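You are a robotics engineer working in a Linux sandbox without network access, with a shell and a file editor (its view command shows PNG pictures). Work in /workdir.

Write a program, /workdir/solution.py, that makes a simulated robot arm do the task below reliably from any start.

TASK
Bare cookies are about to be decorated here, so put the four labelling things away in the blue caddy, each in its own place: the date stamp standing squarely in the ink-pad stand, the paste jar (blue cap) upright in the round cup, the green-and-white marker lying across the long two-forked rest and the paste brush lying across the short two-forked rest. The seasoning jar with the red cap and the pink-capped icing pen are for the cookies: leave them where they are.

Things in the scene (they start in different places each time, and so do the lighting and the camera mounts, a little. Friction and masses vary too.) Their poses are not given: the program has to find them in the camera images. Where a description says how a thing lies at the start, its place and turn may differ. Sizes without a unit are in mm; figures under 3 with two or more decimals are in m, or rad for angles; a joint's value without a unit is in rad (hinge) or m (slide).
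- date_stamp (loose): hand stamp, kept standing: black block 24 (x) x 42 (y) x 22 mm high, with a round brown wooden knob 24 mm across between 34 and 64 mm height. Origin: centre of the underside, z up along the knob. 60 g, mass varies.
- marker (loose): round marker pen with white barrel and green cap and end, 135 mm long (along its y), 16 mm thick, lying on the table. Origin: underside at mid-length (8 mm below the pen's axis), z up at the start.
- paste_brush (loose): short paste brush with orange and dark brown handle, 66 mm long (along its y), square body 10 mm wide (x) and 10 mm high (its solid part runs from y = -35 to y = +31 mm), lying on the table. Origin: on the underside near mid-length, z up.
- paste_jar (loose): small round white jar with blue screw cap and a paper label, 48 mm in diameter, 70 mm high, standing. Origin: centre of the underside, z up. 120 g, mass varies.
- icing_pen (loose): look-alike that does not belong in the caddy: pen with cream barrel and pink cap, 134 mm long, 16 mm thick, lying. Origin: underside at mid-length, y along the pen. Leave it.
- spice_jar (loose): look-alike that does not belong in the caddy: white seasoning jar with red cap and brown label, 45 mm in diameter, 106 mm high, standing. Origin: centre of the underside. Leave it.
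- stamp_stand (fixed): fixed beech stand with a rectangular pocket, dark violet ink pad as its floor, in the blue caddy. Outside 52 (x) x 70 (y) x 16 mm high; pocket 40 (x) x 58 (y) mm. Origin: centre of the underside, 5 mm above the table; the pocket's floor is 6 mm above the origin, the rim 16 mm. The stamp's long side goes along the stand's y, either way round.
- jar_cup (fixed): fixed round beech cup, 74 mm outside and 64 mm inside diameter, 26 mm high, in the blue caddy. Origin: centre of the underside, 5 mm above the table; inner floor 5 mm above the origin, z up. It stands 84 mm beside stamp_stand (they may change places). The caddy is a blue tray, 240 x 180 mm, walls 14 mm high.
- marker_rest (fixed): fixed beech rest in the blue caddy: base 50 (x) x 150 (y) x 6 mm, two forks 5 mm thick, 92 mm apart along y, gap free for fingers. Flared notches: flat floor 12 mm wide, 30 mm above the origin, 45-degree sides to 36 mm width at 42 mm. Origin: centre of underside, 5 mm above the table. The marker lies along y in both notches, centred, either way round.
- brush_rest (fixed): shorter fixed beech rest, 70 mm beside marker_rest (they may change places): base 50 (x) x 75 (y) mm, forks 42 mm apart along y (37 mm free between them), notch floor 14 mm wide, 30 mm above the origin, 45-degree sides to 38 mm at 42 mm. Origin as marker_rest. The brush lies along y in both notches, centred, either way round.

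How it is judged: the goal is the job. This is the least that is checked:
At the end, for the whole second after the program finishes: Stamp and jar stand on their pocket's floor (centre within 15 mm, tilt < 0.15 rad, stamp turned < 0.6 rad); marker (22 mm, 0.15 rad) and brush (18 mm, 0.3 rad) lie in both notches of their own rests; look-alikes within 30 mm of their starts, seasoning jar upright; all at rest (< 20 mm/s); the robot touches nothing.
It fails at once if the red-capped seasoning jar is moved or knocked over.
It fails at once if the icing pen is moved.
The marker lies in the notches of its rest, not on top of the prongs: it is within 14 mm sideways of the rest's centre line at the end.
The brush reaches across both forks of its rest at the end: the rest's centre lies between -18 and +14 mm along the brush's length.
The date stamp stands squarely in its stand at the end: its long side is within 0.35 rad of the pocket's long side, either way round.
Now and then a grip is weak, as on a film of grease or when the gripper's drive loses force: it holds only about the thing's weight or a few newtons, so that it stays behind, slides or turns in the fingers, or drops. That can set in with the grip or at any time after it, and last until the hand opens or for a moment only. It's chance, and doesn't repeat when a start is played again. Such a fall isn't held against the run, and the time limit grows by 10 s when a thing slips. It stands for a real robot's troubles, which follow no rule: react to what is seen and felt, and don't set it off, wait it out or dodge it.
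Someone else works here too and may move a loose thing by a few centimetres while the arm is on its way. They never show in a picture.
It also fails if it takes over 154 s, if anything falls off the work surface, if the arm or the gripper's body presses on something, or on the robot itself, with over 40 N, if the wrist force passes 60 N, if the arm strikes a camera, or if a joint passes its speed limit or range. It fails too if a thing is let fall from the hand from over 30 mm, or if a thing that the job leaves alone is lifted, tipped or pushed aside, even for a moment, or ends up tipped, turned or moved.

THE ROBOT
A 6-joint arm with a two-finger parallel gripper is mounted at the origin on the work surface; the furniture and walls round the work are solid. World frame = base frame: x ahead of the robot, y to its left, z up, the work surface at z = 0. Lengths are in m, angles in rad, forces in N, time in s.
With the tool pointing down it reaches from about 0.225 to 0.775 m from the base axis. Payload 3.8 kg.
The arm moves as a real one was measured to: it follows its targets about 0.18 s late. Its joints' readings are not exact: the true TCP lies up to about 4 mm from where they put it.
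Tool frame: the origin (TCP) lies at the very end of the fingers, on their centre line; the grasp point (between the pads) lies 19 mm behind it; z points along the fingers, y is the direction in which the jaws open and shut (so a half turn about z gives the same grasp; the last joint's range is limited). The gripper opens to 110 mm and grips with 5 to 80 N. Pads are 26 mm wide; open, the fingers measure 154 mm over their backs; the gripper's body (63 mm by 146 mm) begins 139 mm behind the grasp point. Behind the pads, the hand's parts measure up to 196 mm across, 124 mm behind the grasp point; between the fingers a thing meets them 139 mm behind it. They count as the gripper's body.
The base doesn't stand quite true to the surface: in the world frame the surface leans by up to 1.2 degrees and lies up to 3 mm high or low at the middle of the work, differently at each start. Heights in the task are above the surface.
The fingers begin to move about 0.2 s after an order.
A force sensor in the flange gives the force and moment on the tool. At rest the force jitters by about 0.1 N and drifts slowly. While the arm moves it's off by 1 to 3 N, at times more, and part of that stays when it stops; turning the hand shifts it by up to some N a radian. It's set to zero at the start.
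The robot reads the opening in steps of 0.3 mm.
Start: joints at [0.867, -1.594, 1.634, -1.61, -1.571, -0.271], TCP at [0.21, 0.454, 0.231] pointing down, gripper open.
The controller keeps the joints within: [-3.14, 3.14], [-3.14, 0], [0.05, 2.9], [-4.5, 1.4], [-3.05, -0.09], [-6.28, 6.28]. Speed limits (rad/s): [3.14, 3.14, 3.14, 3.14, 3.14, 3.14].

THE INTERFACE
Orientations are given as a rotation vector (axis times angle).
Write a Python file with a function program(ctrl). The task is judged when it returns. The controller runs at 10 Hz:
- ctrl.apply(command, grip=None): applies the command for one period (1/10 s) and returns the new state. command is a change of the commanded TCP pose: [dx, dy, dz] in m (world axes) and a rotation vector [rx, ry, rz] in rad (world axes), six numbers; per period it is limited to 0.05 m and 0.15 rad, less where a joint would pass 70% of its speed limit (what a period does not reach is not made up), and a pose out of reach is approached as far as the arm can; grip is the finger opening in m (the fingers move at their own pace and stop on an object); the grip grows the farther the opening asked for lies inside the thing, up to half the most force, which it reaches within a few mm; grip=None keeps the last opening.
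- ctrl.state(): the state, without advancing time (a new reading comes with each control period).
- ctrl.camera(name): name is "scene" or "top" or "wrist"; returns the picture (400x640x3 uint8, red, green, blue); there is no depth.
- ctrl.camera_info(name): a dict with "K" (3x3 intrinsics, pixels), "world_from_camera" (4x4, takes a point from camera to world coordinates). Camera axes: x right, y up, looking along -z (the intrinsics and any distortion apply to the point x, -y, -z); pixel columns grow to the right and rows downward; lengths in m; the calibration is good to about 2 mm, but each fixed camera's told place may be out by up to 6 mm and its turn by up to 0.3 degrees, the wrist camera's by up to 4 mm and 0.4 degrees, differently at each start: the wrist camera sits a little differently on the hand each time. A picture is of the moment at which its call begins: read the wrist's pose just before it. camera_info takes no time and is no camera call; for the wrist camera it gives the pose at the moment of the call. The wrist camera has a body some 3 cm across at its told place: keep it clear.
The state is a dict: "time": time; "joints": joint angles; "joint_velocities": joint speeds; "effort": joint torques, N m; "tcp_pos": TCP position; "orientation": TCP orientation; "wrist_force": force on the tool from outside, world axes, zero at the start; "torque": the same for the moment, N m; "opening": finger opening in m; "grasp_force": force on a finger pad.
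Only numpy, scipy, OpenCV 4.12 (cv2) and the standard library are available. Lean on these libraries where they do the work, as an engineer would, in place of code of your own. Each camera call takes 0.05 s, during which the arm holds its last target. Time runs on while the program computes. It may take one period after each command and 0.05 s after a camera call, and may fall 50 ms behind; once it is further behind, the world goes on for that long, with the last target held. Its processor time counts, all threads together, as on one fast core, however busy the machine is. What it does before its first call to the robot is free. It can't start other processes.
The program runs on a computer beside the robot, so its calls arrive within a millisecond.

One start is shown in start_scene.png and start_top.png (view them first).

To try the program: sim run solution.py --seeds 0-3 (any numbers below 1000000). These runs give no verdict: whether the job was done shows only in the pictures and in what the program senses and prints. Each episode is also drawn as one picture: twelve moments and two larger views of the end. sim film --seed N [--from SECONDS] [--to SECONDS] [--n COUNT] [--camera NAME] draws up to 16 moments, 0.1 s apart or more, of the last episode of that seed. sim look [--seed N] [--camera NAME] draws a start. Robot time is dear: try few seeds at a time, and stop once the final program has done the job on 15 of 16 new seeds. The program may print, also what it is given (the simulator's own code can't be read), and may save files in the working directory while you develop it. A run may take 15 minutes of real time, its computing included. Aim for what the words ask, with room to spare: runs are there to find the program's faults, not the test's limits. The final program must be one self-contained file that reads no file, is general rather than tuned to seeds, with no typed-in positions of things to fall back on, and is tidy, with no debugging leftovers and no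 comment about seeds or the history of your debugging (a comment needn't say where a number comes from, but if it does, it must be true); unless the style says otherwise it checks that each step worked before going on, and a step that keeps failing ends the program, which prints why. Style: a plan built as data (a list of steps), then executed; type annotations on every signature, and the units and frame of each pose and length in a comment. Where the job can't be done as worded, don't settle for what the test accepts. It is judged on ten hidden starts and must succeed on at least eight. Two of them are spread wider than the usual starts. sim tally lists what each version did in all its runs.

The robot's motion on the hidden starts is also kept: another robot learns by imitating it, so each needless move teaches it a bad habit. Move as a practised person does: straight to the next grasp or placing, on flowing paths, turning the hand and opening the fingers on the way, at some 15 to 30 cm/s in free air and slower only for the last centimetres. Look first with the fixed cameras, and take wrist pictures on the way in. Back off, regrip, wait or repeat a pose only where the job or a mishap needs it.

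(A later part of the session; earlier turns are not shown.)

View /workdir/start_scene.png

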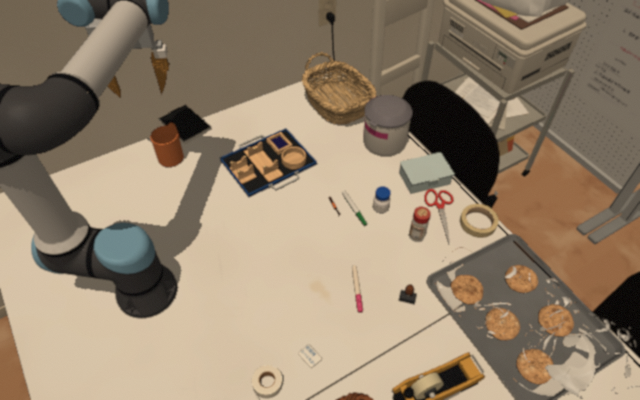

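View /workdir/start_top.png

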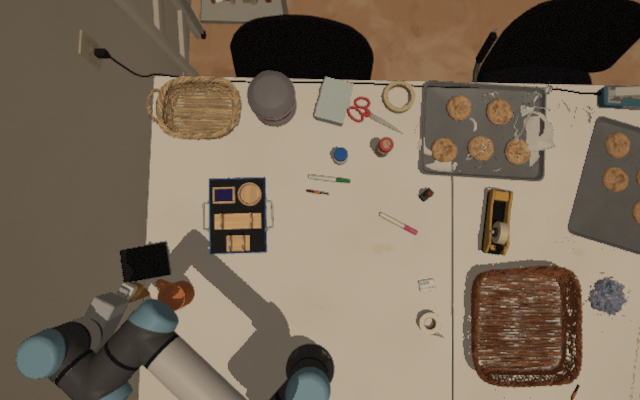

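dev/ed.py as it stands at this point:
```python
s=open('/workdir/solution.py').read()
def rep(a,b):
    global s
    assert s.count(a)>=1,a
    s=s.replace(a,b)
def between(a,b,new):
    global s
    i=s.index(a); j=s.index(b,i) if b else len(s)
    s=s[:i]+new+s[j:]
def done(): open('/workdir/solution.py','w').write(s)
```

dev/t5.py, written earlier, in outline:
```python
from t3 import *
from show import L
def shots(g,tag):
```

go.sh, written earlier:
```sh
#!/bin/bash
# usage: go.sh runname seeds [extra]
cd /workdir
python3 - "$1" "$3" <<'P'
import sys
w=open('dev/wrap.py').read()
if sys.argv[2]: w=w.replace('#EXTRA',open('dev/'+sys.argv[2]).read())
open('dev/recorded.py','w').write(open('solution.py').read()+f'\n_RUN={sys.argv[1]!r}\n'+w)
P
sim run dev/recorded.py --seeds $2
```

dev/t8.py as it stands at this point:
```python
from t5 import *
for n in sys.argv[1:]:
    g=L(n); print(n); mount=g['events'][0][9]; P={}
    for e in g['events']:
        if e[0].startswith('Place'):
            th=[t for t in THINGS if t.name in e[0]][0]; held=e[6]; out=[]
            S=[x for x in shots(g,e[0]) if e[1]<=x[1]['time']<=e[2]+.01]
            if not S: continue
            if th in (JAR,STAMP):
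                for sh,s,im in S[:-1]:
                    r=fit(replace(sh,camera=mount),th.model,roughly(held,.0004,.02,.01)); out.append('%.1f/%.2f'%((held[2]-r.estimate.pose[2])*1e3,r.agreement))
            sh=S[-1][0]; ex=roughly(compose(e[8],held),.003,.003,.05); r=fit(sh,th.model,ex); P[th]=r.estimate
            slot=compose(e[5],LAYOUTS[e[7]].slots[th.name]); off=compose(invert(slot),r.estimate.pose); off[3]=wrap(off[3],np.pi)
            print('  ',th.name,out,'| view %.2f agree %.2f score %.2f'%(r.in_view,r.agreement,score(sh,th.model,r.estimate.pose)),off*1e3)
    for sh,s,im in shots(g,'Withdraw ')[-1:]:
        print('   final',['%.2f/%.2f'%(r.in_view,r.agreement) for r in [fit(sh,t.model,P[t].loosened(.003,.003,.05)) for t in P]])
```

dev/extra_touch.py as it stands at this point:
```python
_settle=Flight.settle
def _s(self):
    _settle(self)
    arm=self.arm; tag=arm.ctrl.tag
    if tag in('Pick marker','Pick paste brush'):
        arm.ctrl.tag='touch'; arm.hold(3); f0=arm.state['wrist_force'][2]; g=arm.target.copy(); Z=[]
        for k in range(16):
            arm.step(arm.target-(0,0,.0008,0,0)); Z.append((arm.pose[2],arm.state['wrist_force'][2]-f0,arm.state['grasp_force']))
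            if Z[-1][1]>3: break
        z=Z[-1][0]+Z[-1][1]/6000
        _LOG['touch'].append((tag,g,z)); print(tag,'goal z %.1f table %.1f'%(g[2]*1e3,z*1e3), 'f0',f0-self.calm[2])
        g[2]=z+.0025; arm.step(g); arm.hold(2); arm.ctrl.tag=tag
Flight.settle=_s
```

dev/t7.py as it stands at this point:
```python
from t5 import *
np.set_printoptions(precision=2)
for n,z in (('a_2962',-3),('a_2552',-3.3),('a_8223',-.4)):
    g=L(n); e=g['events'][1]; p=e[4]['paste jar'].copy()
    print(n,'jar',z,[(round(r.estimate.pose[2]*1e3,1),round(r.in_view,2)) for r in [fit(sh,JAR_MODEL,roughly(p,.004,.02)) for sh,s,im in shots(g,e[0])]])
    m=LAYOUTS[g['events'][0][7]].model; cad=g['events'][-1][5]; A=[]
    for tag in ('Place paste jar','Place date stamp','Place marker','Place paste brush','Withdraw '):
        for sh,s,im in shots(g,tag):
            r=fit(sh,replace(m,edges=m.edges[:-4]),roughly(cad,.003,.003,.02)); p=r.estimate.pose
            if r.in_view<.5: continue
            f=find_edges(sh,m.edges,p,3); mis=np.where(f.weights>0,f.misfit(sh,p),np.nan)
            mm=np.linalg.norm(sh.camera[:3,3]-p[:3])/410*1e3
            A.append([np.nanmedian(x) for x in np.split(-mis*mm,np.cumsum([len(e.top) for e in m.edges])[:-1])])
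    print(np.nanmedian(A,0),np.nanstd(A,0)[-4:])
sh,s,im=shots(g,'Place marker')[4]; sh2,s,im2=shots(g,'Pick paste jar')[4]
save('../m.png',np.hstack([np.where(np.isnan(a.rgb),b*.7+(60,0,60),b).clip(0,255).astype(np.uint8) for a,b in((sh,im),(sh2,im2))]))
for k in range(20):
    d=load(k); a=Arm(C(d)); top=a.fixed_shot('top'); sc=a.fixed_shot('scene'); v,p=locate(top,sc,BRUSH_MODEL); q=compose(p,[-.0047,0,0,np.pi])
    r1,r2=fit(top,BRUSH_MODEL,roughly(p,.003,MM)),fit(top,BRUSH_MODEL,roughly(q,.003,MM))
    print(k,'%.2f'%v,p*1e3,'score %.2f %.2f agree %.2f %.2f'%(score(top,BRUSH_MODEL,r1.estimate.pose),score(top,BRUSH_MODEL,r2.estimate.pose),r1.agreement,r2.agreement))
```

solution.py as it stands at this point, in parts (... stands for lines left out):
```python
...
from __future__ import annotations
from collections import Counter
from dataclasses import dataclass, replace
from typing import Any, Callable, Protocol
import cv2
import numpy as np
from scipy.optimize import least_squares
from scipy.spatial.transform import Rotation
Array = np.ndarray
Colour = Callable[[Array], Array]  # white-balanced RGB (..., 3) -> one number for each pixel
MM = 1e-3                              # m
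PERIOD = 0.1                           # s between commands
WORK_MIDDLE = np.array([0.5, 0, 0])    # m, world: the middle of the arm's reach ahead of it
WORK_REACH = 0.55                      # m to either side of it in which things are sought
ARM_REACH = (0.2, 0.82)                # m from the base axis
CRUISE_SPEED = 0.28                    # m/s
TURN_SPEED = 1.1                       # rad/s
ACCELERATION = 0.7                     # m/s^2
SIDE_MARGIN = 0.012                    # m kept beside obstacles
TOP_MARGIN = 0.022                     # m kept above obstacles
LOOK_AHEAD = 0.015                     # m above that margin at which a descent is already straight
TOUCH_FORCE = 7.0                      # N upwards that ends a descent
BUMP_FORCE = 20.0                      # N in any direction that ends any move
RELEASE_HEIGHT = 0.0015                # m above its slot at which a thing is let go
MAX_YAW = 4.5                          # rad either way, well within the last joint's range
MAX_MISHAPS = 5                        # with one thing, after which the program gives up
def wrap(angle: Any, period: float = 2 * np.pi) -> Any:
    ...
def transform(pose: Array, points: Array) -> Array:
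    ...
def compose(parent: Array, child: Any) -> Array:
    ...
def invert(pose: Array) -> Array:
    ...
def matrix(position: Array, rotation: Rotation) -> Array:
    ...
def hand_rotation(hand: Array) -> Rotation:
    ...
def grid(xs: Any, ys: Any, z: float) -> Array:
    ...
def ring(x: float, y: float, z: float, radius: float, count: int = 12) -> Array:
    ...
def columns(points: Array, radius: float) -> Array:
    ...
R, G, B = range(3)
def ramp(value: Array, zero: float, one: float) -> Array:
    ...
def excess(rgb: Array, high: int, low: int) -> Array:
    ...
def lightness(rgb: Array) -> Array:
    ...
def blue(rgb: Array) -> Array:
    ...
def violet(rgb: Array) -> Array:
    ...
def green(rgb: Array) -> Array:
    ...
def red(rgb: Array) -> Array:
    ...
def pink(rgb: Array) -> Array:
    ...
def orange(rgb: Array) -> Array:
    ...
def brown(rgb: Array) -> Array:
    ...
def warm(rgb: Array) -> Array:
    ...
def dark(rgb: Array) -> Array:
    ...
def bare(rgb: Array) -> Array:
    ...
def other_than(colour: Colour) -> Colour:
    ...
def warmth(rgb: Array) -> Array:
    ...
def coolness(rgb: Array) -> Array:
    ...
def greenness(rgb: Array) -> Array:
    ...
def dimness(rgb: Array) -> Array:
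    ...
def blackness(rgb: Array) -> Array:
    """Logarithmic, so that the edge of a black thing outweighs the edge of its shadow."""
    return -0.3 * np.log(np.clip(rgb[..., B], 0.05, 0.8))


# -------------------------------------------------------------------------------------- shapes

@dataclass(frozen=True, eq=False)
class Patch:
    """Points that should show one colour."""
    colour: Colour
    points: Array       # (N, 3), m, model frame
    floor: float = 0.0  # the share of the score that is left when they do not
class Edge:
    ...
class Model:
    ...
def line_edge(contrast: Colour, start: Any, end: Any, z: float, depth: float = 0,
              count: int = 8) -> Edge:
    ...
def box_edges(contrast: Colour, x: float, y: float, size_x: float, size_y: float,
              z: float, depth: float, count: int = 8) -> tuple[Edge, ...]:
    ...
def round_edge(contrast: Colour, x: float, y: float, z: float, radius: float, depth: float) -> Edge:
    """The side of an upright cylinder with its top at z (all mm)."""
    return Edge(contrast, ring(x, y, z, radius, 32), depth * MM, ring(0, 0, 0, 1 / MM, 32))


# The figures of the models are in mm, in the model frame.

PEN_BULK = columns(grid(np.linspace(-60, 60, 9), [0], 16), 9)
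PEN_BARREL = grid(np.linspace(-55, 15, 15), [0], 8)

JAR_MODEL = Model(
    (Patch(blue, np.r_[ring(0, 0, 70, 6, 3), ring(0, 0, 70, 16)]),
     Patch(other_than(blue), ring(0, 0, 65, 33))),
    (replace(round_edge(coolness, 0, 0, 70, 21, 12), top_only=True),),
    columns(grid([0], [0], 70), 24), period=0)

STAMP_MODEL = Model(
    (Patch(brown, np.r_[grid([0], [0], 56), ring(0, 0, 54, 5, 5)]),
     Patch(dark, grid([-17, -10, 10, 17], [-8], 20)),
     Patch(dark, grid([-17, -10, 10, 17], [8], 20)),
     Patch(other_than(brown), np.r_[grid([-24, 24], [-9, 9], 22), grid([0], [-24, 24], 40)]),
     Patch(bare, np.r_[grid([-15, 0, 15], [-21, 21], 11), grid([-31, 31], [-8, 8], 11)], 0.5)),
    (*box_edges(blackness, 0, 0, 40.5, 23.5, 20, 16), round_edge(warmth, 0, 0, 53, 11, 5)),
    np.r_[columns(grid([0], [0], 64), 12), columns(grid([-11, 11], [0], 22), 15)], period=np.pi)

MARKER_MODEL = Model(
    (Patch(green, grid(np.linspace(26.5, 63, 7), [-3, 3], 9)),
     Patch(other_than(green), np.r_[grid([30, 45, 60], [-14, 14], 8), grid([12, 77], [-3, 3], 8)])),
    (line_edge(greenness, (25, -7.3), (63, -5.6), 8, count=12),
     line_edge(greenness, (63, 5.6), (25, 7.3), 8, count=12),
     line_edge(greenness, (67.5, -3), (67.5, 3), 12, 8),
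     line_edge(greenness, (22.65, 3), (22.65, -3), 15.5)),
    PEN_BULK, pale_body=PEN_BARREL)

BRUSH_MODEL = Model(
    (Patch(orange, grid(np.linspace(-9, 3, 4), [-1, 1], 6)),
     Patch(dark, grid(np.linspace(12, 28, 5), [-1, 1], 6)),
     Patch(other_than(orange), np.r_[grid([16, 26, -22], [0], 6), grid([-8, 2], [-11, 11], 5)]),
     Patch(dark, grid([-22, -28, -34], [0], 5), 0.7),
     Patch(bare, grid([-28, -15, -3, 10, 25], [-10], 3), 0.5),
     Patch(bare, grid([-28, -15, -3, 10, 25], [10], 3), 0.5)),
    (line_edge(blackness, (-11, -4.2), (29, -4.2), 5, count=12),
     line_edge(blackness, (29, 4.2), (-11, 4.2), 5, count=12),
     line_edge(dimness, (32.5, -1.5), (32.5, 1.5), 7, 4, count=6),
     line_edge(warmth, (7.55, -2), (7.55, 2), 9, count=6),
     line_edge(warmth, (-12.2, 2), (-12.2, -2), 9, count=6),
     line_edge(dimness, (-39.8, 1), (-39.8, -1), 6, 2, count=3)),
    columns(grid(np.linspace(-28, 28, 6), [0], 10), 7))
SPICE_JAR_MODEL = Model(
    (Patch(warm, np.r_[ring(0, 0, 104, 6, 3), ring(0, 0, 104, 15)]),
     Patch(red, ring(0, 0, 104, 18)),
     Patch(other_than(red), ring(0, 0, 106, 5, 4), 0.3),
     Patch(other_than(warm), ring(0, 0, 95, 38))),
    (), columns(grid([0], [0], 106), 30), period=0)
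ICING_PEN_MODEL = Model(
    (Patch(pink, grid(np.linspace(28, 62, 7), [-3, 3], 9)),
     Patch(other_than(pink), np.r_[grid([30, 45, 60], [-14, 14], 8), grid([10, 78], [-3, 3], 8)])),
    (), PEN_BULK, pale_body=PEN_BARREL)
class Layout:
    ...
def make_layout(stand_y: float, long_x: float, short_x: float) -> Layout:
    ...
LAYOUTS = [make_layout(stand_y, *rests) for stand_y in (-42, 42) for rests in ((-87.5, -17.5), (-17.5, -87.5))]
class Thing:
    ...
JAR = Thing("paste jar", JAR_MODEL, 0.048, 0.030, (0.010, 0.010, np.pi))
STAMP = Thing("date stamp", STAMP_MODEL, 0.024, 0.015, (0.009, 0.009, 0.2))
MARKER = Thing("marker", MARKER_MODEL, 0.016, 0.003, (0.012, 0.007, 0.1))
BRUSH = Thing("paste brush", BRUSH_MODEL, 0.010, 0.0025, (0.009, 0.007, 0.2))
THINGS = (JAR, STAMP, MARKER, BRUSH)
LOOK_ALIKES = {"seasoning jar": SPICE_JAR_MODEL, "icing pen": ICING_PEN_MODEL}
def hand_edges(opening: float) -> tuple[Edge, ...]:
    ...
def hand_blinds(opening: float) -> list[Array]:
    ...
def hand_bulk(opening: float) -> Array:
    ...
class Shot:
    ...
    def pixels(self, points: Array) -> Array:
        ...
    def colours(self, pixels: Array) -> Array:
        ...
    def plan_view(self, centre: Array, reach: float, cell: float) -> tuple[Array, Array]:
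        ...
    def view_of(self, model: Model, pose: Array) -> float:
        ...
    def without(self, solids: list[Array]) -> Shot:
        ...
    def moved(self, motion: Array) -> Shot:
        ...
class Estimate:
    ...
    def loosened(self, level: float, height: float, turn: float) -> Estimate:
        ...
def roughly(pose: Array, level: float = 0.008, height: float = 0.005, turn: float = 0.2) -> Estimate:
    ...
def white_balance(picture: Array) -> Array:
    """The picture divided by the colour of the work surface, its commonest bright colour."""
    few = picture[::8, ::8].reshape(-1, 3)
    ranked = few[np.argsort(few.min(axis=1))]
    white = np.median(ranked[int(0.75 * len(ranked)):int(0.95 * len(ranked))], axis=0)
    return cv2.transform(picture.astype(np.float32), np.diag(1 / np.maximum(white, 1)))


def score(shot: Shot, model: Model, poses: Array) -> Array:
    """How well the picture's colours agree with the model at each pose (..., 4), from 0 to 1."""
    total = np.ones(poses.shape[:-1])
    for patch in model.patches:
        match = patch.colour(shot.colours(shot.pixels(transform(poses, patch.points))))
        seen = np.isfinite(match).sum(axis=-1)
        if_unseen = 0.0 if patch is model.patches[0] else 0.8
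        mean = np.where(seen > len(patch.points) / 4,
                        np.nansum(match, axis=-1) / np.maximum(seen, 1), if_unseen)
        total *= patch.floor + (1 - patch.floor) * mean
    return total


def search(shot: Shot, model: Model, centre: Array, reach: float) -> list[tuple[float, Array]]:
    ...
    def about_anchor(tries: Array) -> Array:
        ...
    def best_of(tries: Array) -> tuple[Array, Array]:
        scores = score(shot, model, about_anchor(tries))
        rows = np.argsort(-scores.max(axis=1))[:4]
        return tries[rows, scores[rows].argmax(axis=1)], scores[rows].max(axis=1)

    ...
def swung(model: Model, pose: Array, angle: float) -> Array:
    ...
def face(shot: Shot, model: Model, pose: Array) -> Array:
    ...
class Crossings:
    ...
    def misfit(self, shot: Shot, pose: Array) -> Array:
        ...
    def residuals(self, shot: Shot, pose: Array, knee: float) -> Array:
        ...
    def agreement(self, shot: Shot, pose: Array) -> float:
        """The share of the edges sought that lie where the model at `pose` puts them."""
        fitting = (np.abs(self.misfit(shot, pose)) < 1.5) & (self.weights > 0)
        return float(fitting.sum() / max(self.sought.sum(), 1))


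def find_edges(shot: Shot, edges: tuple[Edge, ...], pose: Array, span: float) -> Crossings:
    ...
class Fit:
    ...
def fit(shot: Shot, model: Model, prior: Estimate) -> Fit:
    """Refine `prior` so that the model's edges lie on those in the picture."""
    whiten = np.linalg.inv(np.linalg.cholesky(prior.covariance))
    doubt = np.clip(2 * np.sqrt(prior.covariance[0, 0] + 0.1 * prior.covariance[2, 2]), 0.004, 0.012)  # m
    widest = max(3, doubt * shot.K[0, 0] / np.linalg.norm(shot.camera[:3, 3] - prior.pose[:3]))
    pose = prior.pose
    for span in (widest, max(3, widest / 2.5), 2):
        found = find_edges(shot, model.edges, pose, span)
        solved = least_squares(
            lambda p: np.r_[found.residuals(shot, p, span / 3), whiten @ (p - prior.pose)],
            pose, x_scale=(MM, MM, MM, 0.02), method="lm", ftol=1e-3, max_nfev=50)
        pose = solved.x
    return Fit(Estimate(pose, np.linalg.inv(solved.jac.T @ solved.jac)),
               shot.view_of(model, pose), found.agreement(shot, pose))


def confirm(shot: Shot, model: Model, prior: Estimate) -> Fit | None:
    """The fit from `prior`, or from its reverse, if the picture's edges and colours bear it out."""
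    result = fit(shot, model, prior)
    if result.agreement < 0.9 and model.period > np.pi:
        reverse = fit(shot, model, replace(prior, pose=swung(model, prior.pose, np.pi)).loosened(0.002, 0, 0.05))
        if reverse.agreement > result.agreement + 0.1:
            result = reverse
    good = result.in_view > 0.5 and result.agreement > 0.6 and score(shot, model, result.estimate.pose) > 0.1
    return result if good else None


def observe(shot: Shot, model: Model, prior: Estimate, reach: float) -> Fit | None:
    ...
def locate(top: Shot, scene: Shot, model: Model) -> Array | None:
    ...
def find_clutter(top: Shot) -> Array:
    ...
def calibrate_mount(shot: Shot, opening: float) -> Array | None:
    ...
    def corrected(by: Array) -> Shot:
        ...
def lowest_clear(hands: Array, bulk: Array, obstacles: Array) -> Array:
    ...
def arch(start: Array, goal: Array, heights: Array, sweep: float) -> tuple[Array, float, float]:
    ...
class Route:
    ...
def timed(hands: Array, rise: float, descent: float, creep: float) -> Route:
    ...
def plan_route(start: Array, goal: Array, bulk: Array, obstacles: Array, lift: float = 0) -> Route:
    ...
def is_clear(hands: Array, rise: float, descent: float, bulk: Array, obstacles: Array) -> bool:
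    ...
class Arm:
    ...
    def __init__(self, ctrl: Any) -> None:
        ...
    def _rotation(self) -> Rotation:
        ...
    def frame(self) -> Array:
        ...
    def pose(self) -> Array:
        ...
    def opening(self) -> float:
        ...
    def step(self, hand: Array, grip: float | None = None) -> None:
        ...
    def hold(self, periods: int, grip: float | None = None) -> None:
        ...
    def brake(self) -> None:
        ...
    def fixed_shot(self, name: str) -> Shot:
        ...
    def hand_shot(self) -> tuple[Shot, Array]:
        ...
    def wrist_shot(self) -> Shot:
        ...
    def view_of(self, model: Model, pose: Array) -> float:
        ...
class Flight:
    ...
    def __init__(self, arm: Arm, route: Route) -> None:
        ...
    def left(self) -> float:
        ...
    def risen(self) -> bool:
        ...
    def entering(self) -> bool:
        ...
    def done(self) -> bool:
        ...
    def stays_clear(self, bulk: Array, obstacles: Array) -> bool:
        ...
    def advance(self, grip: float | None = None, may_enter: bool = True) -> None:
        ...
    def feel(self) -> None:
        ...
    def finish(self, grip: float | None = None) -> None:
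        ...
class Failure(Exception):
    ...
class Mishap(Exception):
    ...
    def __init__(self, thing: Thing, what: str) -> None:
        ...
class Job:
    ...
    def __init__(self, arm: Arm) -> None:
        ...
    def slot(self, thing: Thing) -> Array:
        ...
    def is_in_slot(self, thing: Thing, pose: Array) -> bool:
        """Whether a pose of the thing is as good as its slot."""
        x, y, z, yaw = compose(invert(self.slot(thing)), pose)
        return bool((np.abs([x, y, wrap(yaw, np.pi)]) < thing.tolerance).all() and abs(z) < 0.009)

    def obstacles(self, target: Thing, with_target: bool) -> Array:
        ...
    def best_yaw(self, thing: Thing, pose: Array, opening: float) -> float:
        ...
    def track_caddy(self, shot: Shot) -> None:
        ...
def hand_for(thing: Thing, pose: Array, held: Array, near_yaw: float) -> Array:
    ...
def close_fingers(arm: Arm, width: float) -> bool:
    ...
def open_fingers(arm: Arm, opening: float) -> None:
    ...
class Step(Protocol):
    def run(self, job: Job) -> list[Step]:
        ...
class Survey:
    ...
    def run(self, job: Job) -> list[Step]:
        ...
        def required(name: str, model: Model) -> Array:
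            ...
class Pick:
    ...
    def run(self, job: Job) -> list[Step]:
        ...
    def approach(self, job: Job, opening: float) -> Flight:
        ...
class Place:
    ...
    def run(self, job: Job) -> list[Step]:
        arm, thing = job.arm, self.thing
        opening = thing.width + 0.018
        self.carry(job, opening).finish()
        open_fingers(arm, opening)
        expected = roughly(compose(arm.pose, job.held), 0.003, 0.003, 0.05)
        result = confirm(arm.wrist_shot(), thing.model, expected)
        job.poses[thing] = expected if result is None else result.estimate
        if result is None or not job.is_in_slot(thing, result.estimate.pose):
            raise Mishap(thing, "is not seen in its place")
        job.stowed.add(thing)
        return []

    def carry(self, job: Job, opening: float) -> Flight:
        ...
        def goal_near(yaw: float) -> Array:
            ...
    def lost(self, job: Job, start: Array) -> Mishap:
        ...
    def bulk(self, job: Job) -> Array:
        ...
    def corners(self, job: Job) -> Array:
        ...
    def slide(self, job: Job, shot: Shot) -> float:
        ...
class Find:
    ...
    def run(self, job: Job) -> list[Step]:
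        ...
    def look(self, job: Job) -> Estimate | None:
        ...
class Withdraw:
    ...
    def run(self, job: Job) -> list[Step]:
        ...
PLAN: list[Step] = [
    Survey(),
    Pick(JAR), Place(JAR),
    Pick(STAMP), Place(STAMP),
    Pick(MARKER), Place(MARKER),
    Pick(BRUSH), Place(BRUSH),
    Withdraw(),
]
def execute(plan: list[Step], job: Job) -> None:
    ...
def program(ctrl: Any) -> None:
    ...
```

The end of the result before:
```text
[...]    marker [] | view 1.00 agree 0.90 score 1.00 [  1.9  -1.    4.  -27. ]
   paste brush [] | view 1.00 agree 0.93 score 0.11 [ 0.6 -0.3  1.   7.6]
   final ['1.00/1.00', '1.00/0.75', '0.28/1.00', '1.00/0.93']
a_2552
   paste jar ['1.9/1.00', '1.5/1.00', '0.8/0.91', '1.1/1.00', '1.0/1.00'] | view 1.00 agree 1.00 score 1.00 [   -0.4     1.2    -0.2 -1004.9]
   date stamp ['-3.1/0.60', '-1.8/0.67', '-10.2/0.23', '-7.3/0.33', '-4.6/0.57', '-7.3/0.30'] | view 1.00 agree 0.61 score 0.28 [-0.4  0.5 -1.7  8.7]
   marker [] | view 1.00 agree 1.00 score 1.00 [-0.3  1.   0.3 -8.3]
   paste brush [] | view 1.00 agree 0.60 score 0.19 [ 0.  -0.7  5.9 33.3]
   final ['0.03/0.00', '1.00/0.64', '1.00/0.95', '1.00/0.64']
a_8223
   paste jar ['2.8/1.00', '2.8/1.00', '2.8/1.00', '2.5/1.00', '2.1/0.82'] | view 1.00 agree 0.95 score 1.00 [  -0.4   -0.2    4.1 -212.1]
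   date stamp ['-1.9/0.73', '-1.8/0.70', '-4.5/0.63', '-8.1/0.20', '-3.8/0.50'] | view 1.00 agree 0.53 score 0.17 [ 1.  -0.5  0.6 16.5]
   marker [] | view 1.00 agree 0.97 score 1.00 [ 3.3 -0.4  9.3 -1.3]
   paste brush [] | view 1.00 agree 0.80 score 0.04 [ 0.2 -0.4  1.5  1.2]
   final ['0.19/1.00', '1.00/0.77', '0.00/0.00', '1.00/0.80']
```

```bash
cd /workdir/dev; python3 - <<'E'
from ed import *
rep("grid([0], [-24, 24], 40)]),","grid([0], [-24, 24], 40)], 0.2),")
rep("     Patch(other_than(orange), np.r_[grid([16, 26, -22], [0], 6), grid([-8, 2], [-11, 11], 5)]),","     Patch(other_than(orange), grid([12, 20, 28], [0], 6)),\n     Patch(other_than(orange), grid([-8, 2], [-11, 11], 5), 0.3),")
rep("    floor: float = 0.0  # the share of the score that is left when they do not","    floor: float = 0.0  # the share of the score that is left when they do not; 0 if essential")
rep('''def score(shot: Shot, model: Model, poses: Array) -> Array:
    """How well the picture's colours agree with the model at each pose (..., 4), from 0 to 1."""
    total = np.ones(poses.shape[:-1])
    for patch in model.patches:''','''def score(shot: Shot, patches: tuple[Patch, ...], poses: Array) -> Array:
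    """How well the picture's colours agree with the patches at each pose (..., 4), from 0 to 1."""
    total = np.ones(poses.shape[:-1])
    for patch in patches:''')
rep("patch is model.patches[0] else","patch is patches[0] else")
rep("score(shot, model, about_anchor","score(shot, model.patches, about_anchor")
rep("    good = result.in_view > 0.5 and result.agreement > 0.6 and score(shot, model, result.estimate.pose) > 0.1\n","    essential = tuple(patch for patch in model.patches if patch.floor == 0)\n    good = result.in_view > 0.4 and result.agreement > 0.55 and score(shot, essential, result.estimate.pose) > 0.25\n")
rep("for span in (widest, max(3, widest / 2.5), 2):","for span in (widest, max(3, widest / 2.5), 3):")
rep("found.residuals(shot, p, span / 3), whiten","found.residuals(shot, p, span / 4), whiten")
rep("(np.abs(self.misfit(shot, pose)) < 1.5)","(np.abs(self.misfit(shot, pose)) < 2)")
rep("abs(z) < 0.009","abs(z) < 0.014")
rep("roughly(compose(arm.pose, job.held), 0.003, 0.003, 0.05)","roughly(compose(arm.pose, job.held), 0.003, 0.0015, 0.05)")
done()
E
sed -i 's/score(sh,th.model,/score(sh,tuple(p for p in th.model.patches if p.floor==0),/; s/held),.003,.003,.05)/held),.003,.0015,.05)/' t8.py;  python3 t8.py a_2962 a_2552 a_8223; ./go.sh b 5-8 extra_touch.py
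```

```text
a_2962
   paste jar ['2.5/1.00', '2.7/1.00', '2.5/1.00', '2.3/1.00', '1.7/1.00'] | view 1.00 agree 1.00 score 1.00 [  -1.8    0.3    1.4 -217.3]
   date stamp ['-2.5/0.69', '-2.5/0.41', '0.6/0.48', '-3.1/0.76', '-5.4/0.59'] | view 1.00 agree 0.78 score 1.00 [ 1.1 -0.4  2.9 -6.9]
   marker [] | view 1.00 agree 0.95 score 1.00 [  1.3  -0.8   2.8 -24.7]
   paste brush [] | view 1.00 agree 0.93 score 0.00 [ 0.5 -0.3  0.8  6.9]
   final ['1.00/1.00', '1.00/0.80', '0.28/1.00', '1.00/0.93']
a_2552
   paste jar ['1.9/1.00', '1.5/1.00', '0.8/0.91', '1.1/1.00', '1.1/1.00'] | view 1.00 agree 1.00 score 1.00 [    0.1    -0.2     2.9 -1004.8]
   date stamp ['-3.0/0.63', '-1.5/0.67', '-12.6/0.34', '-7.9/0.53', '-4.7/0.60', '-7.8/0.47'] | view 1.00 agree 0.67 score 1.00 [-0.6  0.6 -0.9 16.6]
   marker [] | view 1.00 agree 1.00 score 1.00 [-0.3  1.   0.3 -8.4]
   paste brush [] | view 1.00 agree 0.64 score 1.00 [-1.5 -0.5 10.1 35.7]
   final ['0.00/0.00', '1.00/0.73', '1.00/1.00', '1.00/0.67']
a_8223
   paste jar ['2.8/1.00', '2.8/1.00', '2.8/1.00', '2.5/1.00', '2.1/0.91'] | view 1.00 agree 0.89 score 1.00 [   1.3   -1.     8.  -211.5]
   date stamp ['-1.8/0.80', '-1.6/0.80', '-4.6/0.70', '-8.5/0.47', '-4.8/0.67'] | view 1.00 agree 0.72 score 1.00 [ 1.  -0.5  0.4 19.3]
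   marker [] | view 1.00 agree 0.95 score 1.00 [ 2.3 -0.3  7.  -1.6]
   paste brush [] | view 1.00 agree 0.80 score 0.00 [-0.1 -0.4  0.6 -0.3]
   final ['0.19/1.00', '1.00/0.78', '0.00/0.00', '1.00/0.80']
seed 5: stopped at 0.00 s: the program stopped with an error, or used up its computing time (0.0 s)
  peaks (forces smoothed over 0.04 s; joint_speed as a share of its limit): {'wrist_N': 0.0, 'joint_speed': 0.0}
  printed:
    Traceback (most recent call last):
      File "/workdir/dev/recorded.py", line 1267, in <module>
        _settle=Flight.settle
                ^^^^^^^^^^^^^
    AttributeError: type object 'Flight' has no attribute 'settle'
seed 6: stopped at 0.00 s: the program stopped with an error, or used up its computing time (0.0 s)
  peaks (forces smoothed over 0.04 s; joint_speed as a share of its limit): {'wrist_N': 0.0, 'joint_speed': 0.0}
  printed:
    Traceback (most recent call last):
      File "/workdir/dev/recorded.py", line 1267, in <module>
        _settle=Flight.settle
                ^^^^^^^^^^^^^
    AttributeError: type object 'Flight' has no attribute 'settle'
seed 7: stopped at 0.00 s: the program stopped with an error, or used up its computing time (0.0 s)
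  peaks (forces smoothed over 0.04 s; joint_speed as a share of its limit): {'wrist_N': 0.0, 'joint_speed': 0.0}
  printed:
    Traceback (most recent call last):
      File "/workdir/dev/recorded.py", line 1267, in <module>
        _settle=Flight.settle
                ^^^^^^^^^^^^^
    AttributeError: type object 'Flight' has no attribute 'settle'
seed 8: stopped at 0.00 s: the program stopped with an error, or used up its computing time (0.0 s)
  peaks (forces smoothed over 0.04 s; joint_speed as a share of its limit): {'wrist_N': 0.0, 'joint_speed': 0.0}
  printed:
    Traceback (most recent call last):
      File "/workdir/dev/recorded.py", line 1267, in <module>
        _settle=Flight.settle
                ^^^^^^^^^^^^^
    AttributeError: type object 'Flight' has no attribute 'settle'
4 run
```

```bash
cd /workdir/dev; sed -i 's/Flight.settle/Flight.finish/g; s/def _s(self):/def _s(self,grip=None):/; s/_settle(self)/_settle(self,grip)/' extra_touch.py; cat > t9.py <<'E'
from t5 import *
np.set_printoptions(precision=2)
I=[]
for n in sys.argv[1:]:
    g=L(n)
    for tag,k in(('Pick paste brush',-1),('Place paste brush',-1)):
        e=[e for e in g['events'] if e[0]==tag][-1]; sh,s,im=shots(g,tag)[k]; p=fit(sh,BRUSH_MODEL,roughly(e[4]['paste brush'],.003,.002)).estimate.pose
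        for pa in BRUSH_MODEL.patches[:3]:
            c=sh.colours(sh.pixels(transform(p,pa.points))); print(n,tag,c.mean(0),pa.colour(c).mean(),excess(c,0,2).mean(),excess(c,0,1).mean())
        I.append(draw(sh,im,BRUSH_MODEL,p,sh.pixels(p[:3]),80))
save('../m.png',np.hstack(I))
E
python3 t9.py a_2962 a_8223
```

View /workdir/m.png

```text
a_2962 Pick paste brush [0.54 0.31 0.13] 1.0 0.5036818 0.231321
a_2962 Pick paste brush [0.34 0.22 0.15] 1.0 0.29226884 0.17311965
a_2962 Pick paste brush [0.34 0.21 0.15] 0.0 0.29869667 0.17883897
a_2962 Place paste brush [0.95 0.53 0.2 ] 1.0 0.57976294 0.26231042
a_2962 Place paste brush [0.36 0.22 0.16] 1.0 0.2957304 0.18185067
a_2962 Place paste brush [0.36 0.23 0.16] 0.0 0.2981427 0.18192245
a_8223 Pick paste brush [0.78 0.42 0.2 ] 1.0 0.5172359 0.26441836
a_8223 Pick paste brush [0.35 0.25 0.2 ] 1.0 0.21423896 0.12581281
a_8223 Pick paste brush [0.34 0.25 0.2 ] 0.46647057 0.20693491 0.124113776
a_8223 Place paste brush [0.71 0.38 0.15] 1.0 0.55110854 0.26551425
a_8223 Place paste brush [0.28 0.18 0.12] 1.0 0.29904056 0.16767183
a_8223 Place paste brush [0.28 0.18 0.12] 0.0 0.29817238 0.17085187
```

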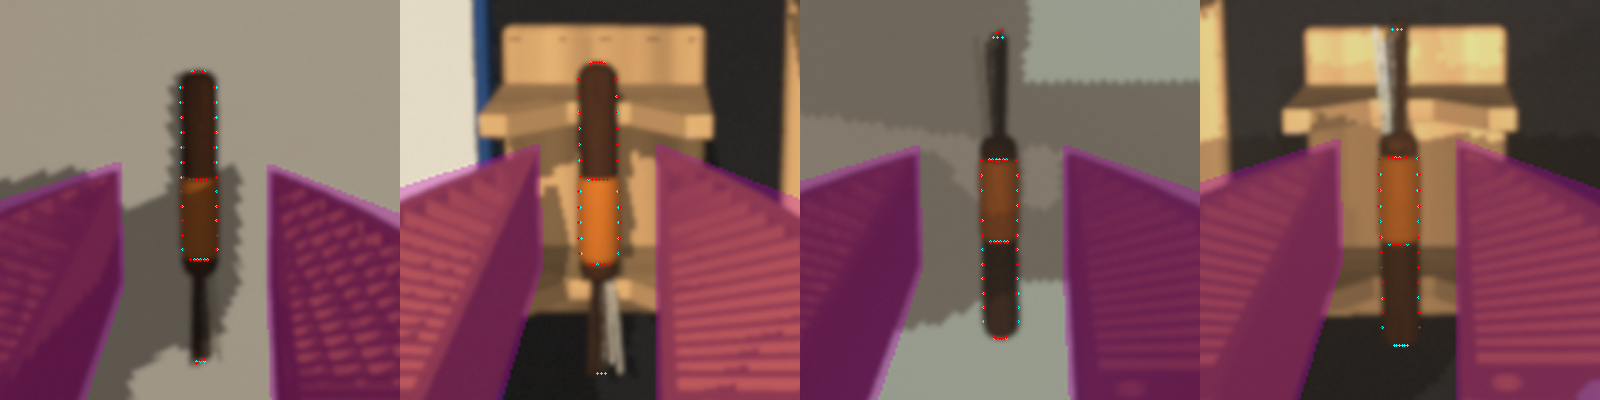

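```bash
cd /workdir/dev; python3 - <<'E'
from ed import *
rep("     Patch(other_than(orange), grid([12, 20, 28], [0], 6)),\n     Patch(other_than(orange), grid([-8, 2], [-11, 11], 5), 0.3),","     Patch(other_than(orange), grid([-8, 2], [-11, 11], 5), 0.3),")
done()
E
./go.sh b 5-8 extra_touch.py
```

```text
seed 5: ran (38.65 s, 0.25 s of it while the program computed)
  peaks (forces smoothed over 0.04 s; joint_speed as a share of its limit): {'wrist_N': 7.46, 'joint_speed': 0.39}
  printed:
    At 5.8 s the paste jar stayed behind in a weak grip.
    Pick marker goal z 0.8 table -1.0 f0 -1.110485712104643
    Pick paste brush goal z -7.1 table -7.1 f0 -0.3183819651087584
    All four things are in their places.
    log b_9764
seed 6: ran (37.49 s, 0.24 s of it while the program computed)
  peaks (forces smoothed over 0.04 s; joint_speed as a share of its limit): {'wrist_N': 7.16, 'joint_speed': 0.48}
  printed:
    Pick marker goal z 2.4 table -0.2 f0 -0.5259201858251286
    Pick paste brush goal z 1.1 table -1.0 f0 -0.025597634032328953
    All four things are in their places.
    log b_8355
seed 7: ran (36.79 s, 0.19 s of it while the program computed)
  peaks (forces smoothed over 0.04 s; joint_speed as a share of its limit): {'wrist_N': 8.36, 'joint_speed': 0.44}
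  printed:
    Pick marker goal z -2.9 table -6.4 f0 -0.6997261142234682
    Pick paste brush goal z 4.4 table -1.2 f0 -0.05438688260089128
    All four things are in their places.
    log b_6011
seed 8: ran (43.76 s, 0.26 s of it while the program computed)
  peaks (forces smoothed over 0.04 s; joint_speed as a share of its limit): {'wrist_N': 26.96, 'joint_speed': 0.49}; upsets: ['date_stamp was moved 16 mm at 11.8 s']
  printed:
    At 18.1 s the date stamp is not seen in its place.
    The date stamp slid 7 mm in the fingers.
    Pick marker goal z 3.2 table -0.6 f0 -0.49276923819479795
    Pick paste brush goal z -2.1 table -2.3 f0 -0.5461244162634367
    All four things are in their places.
    log b_8257
seed 5 drawn, picture: /workdir/pics/film_32_5.png
seed 6 drawn, picture: /workdir/pics/film_32_6.png
seed 7 drawn, picture: /workdir/pics/film_32_7.png
seed 8 drawn, picture: /workdir/pics/film_32_8.png
4 run
```

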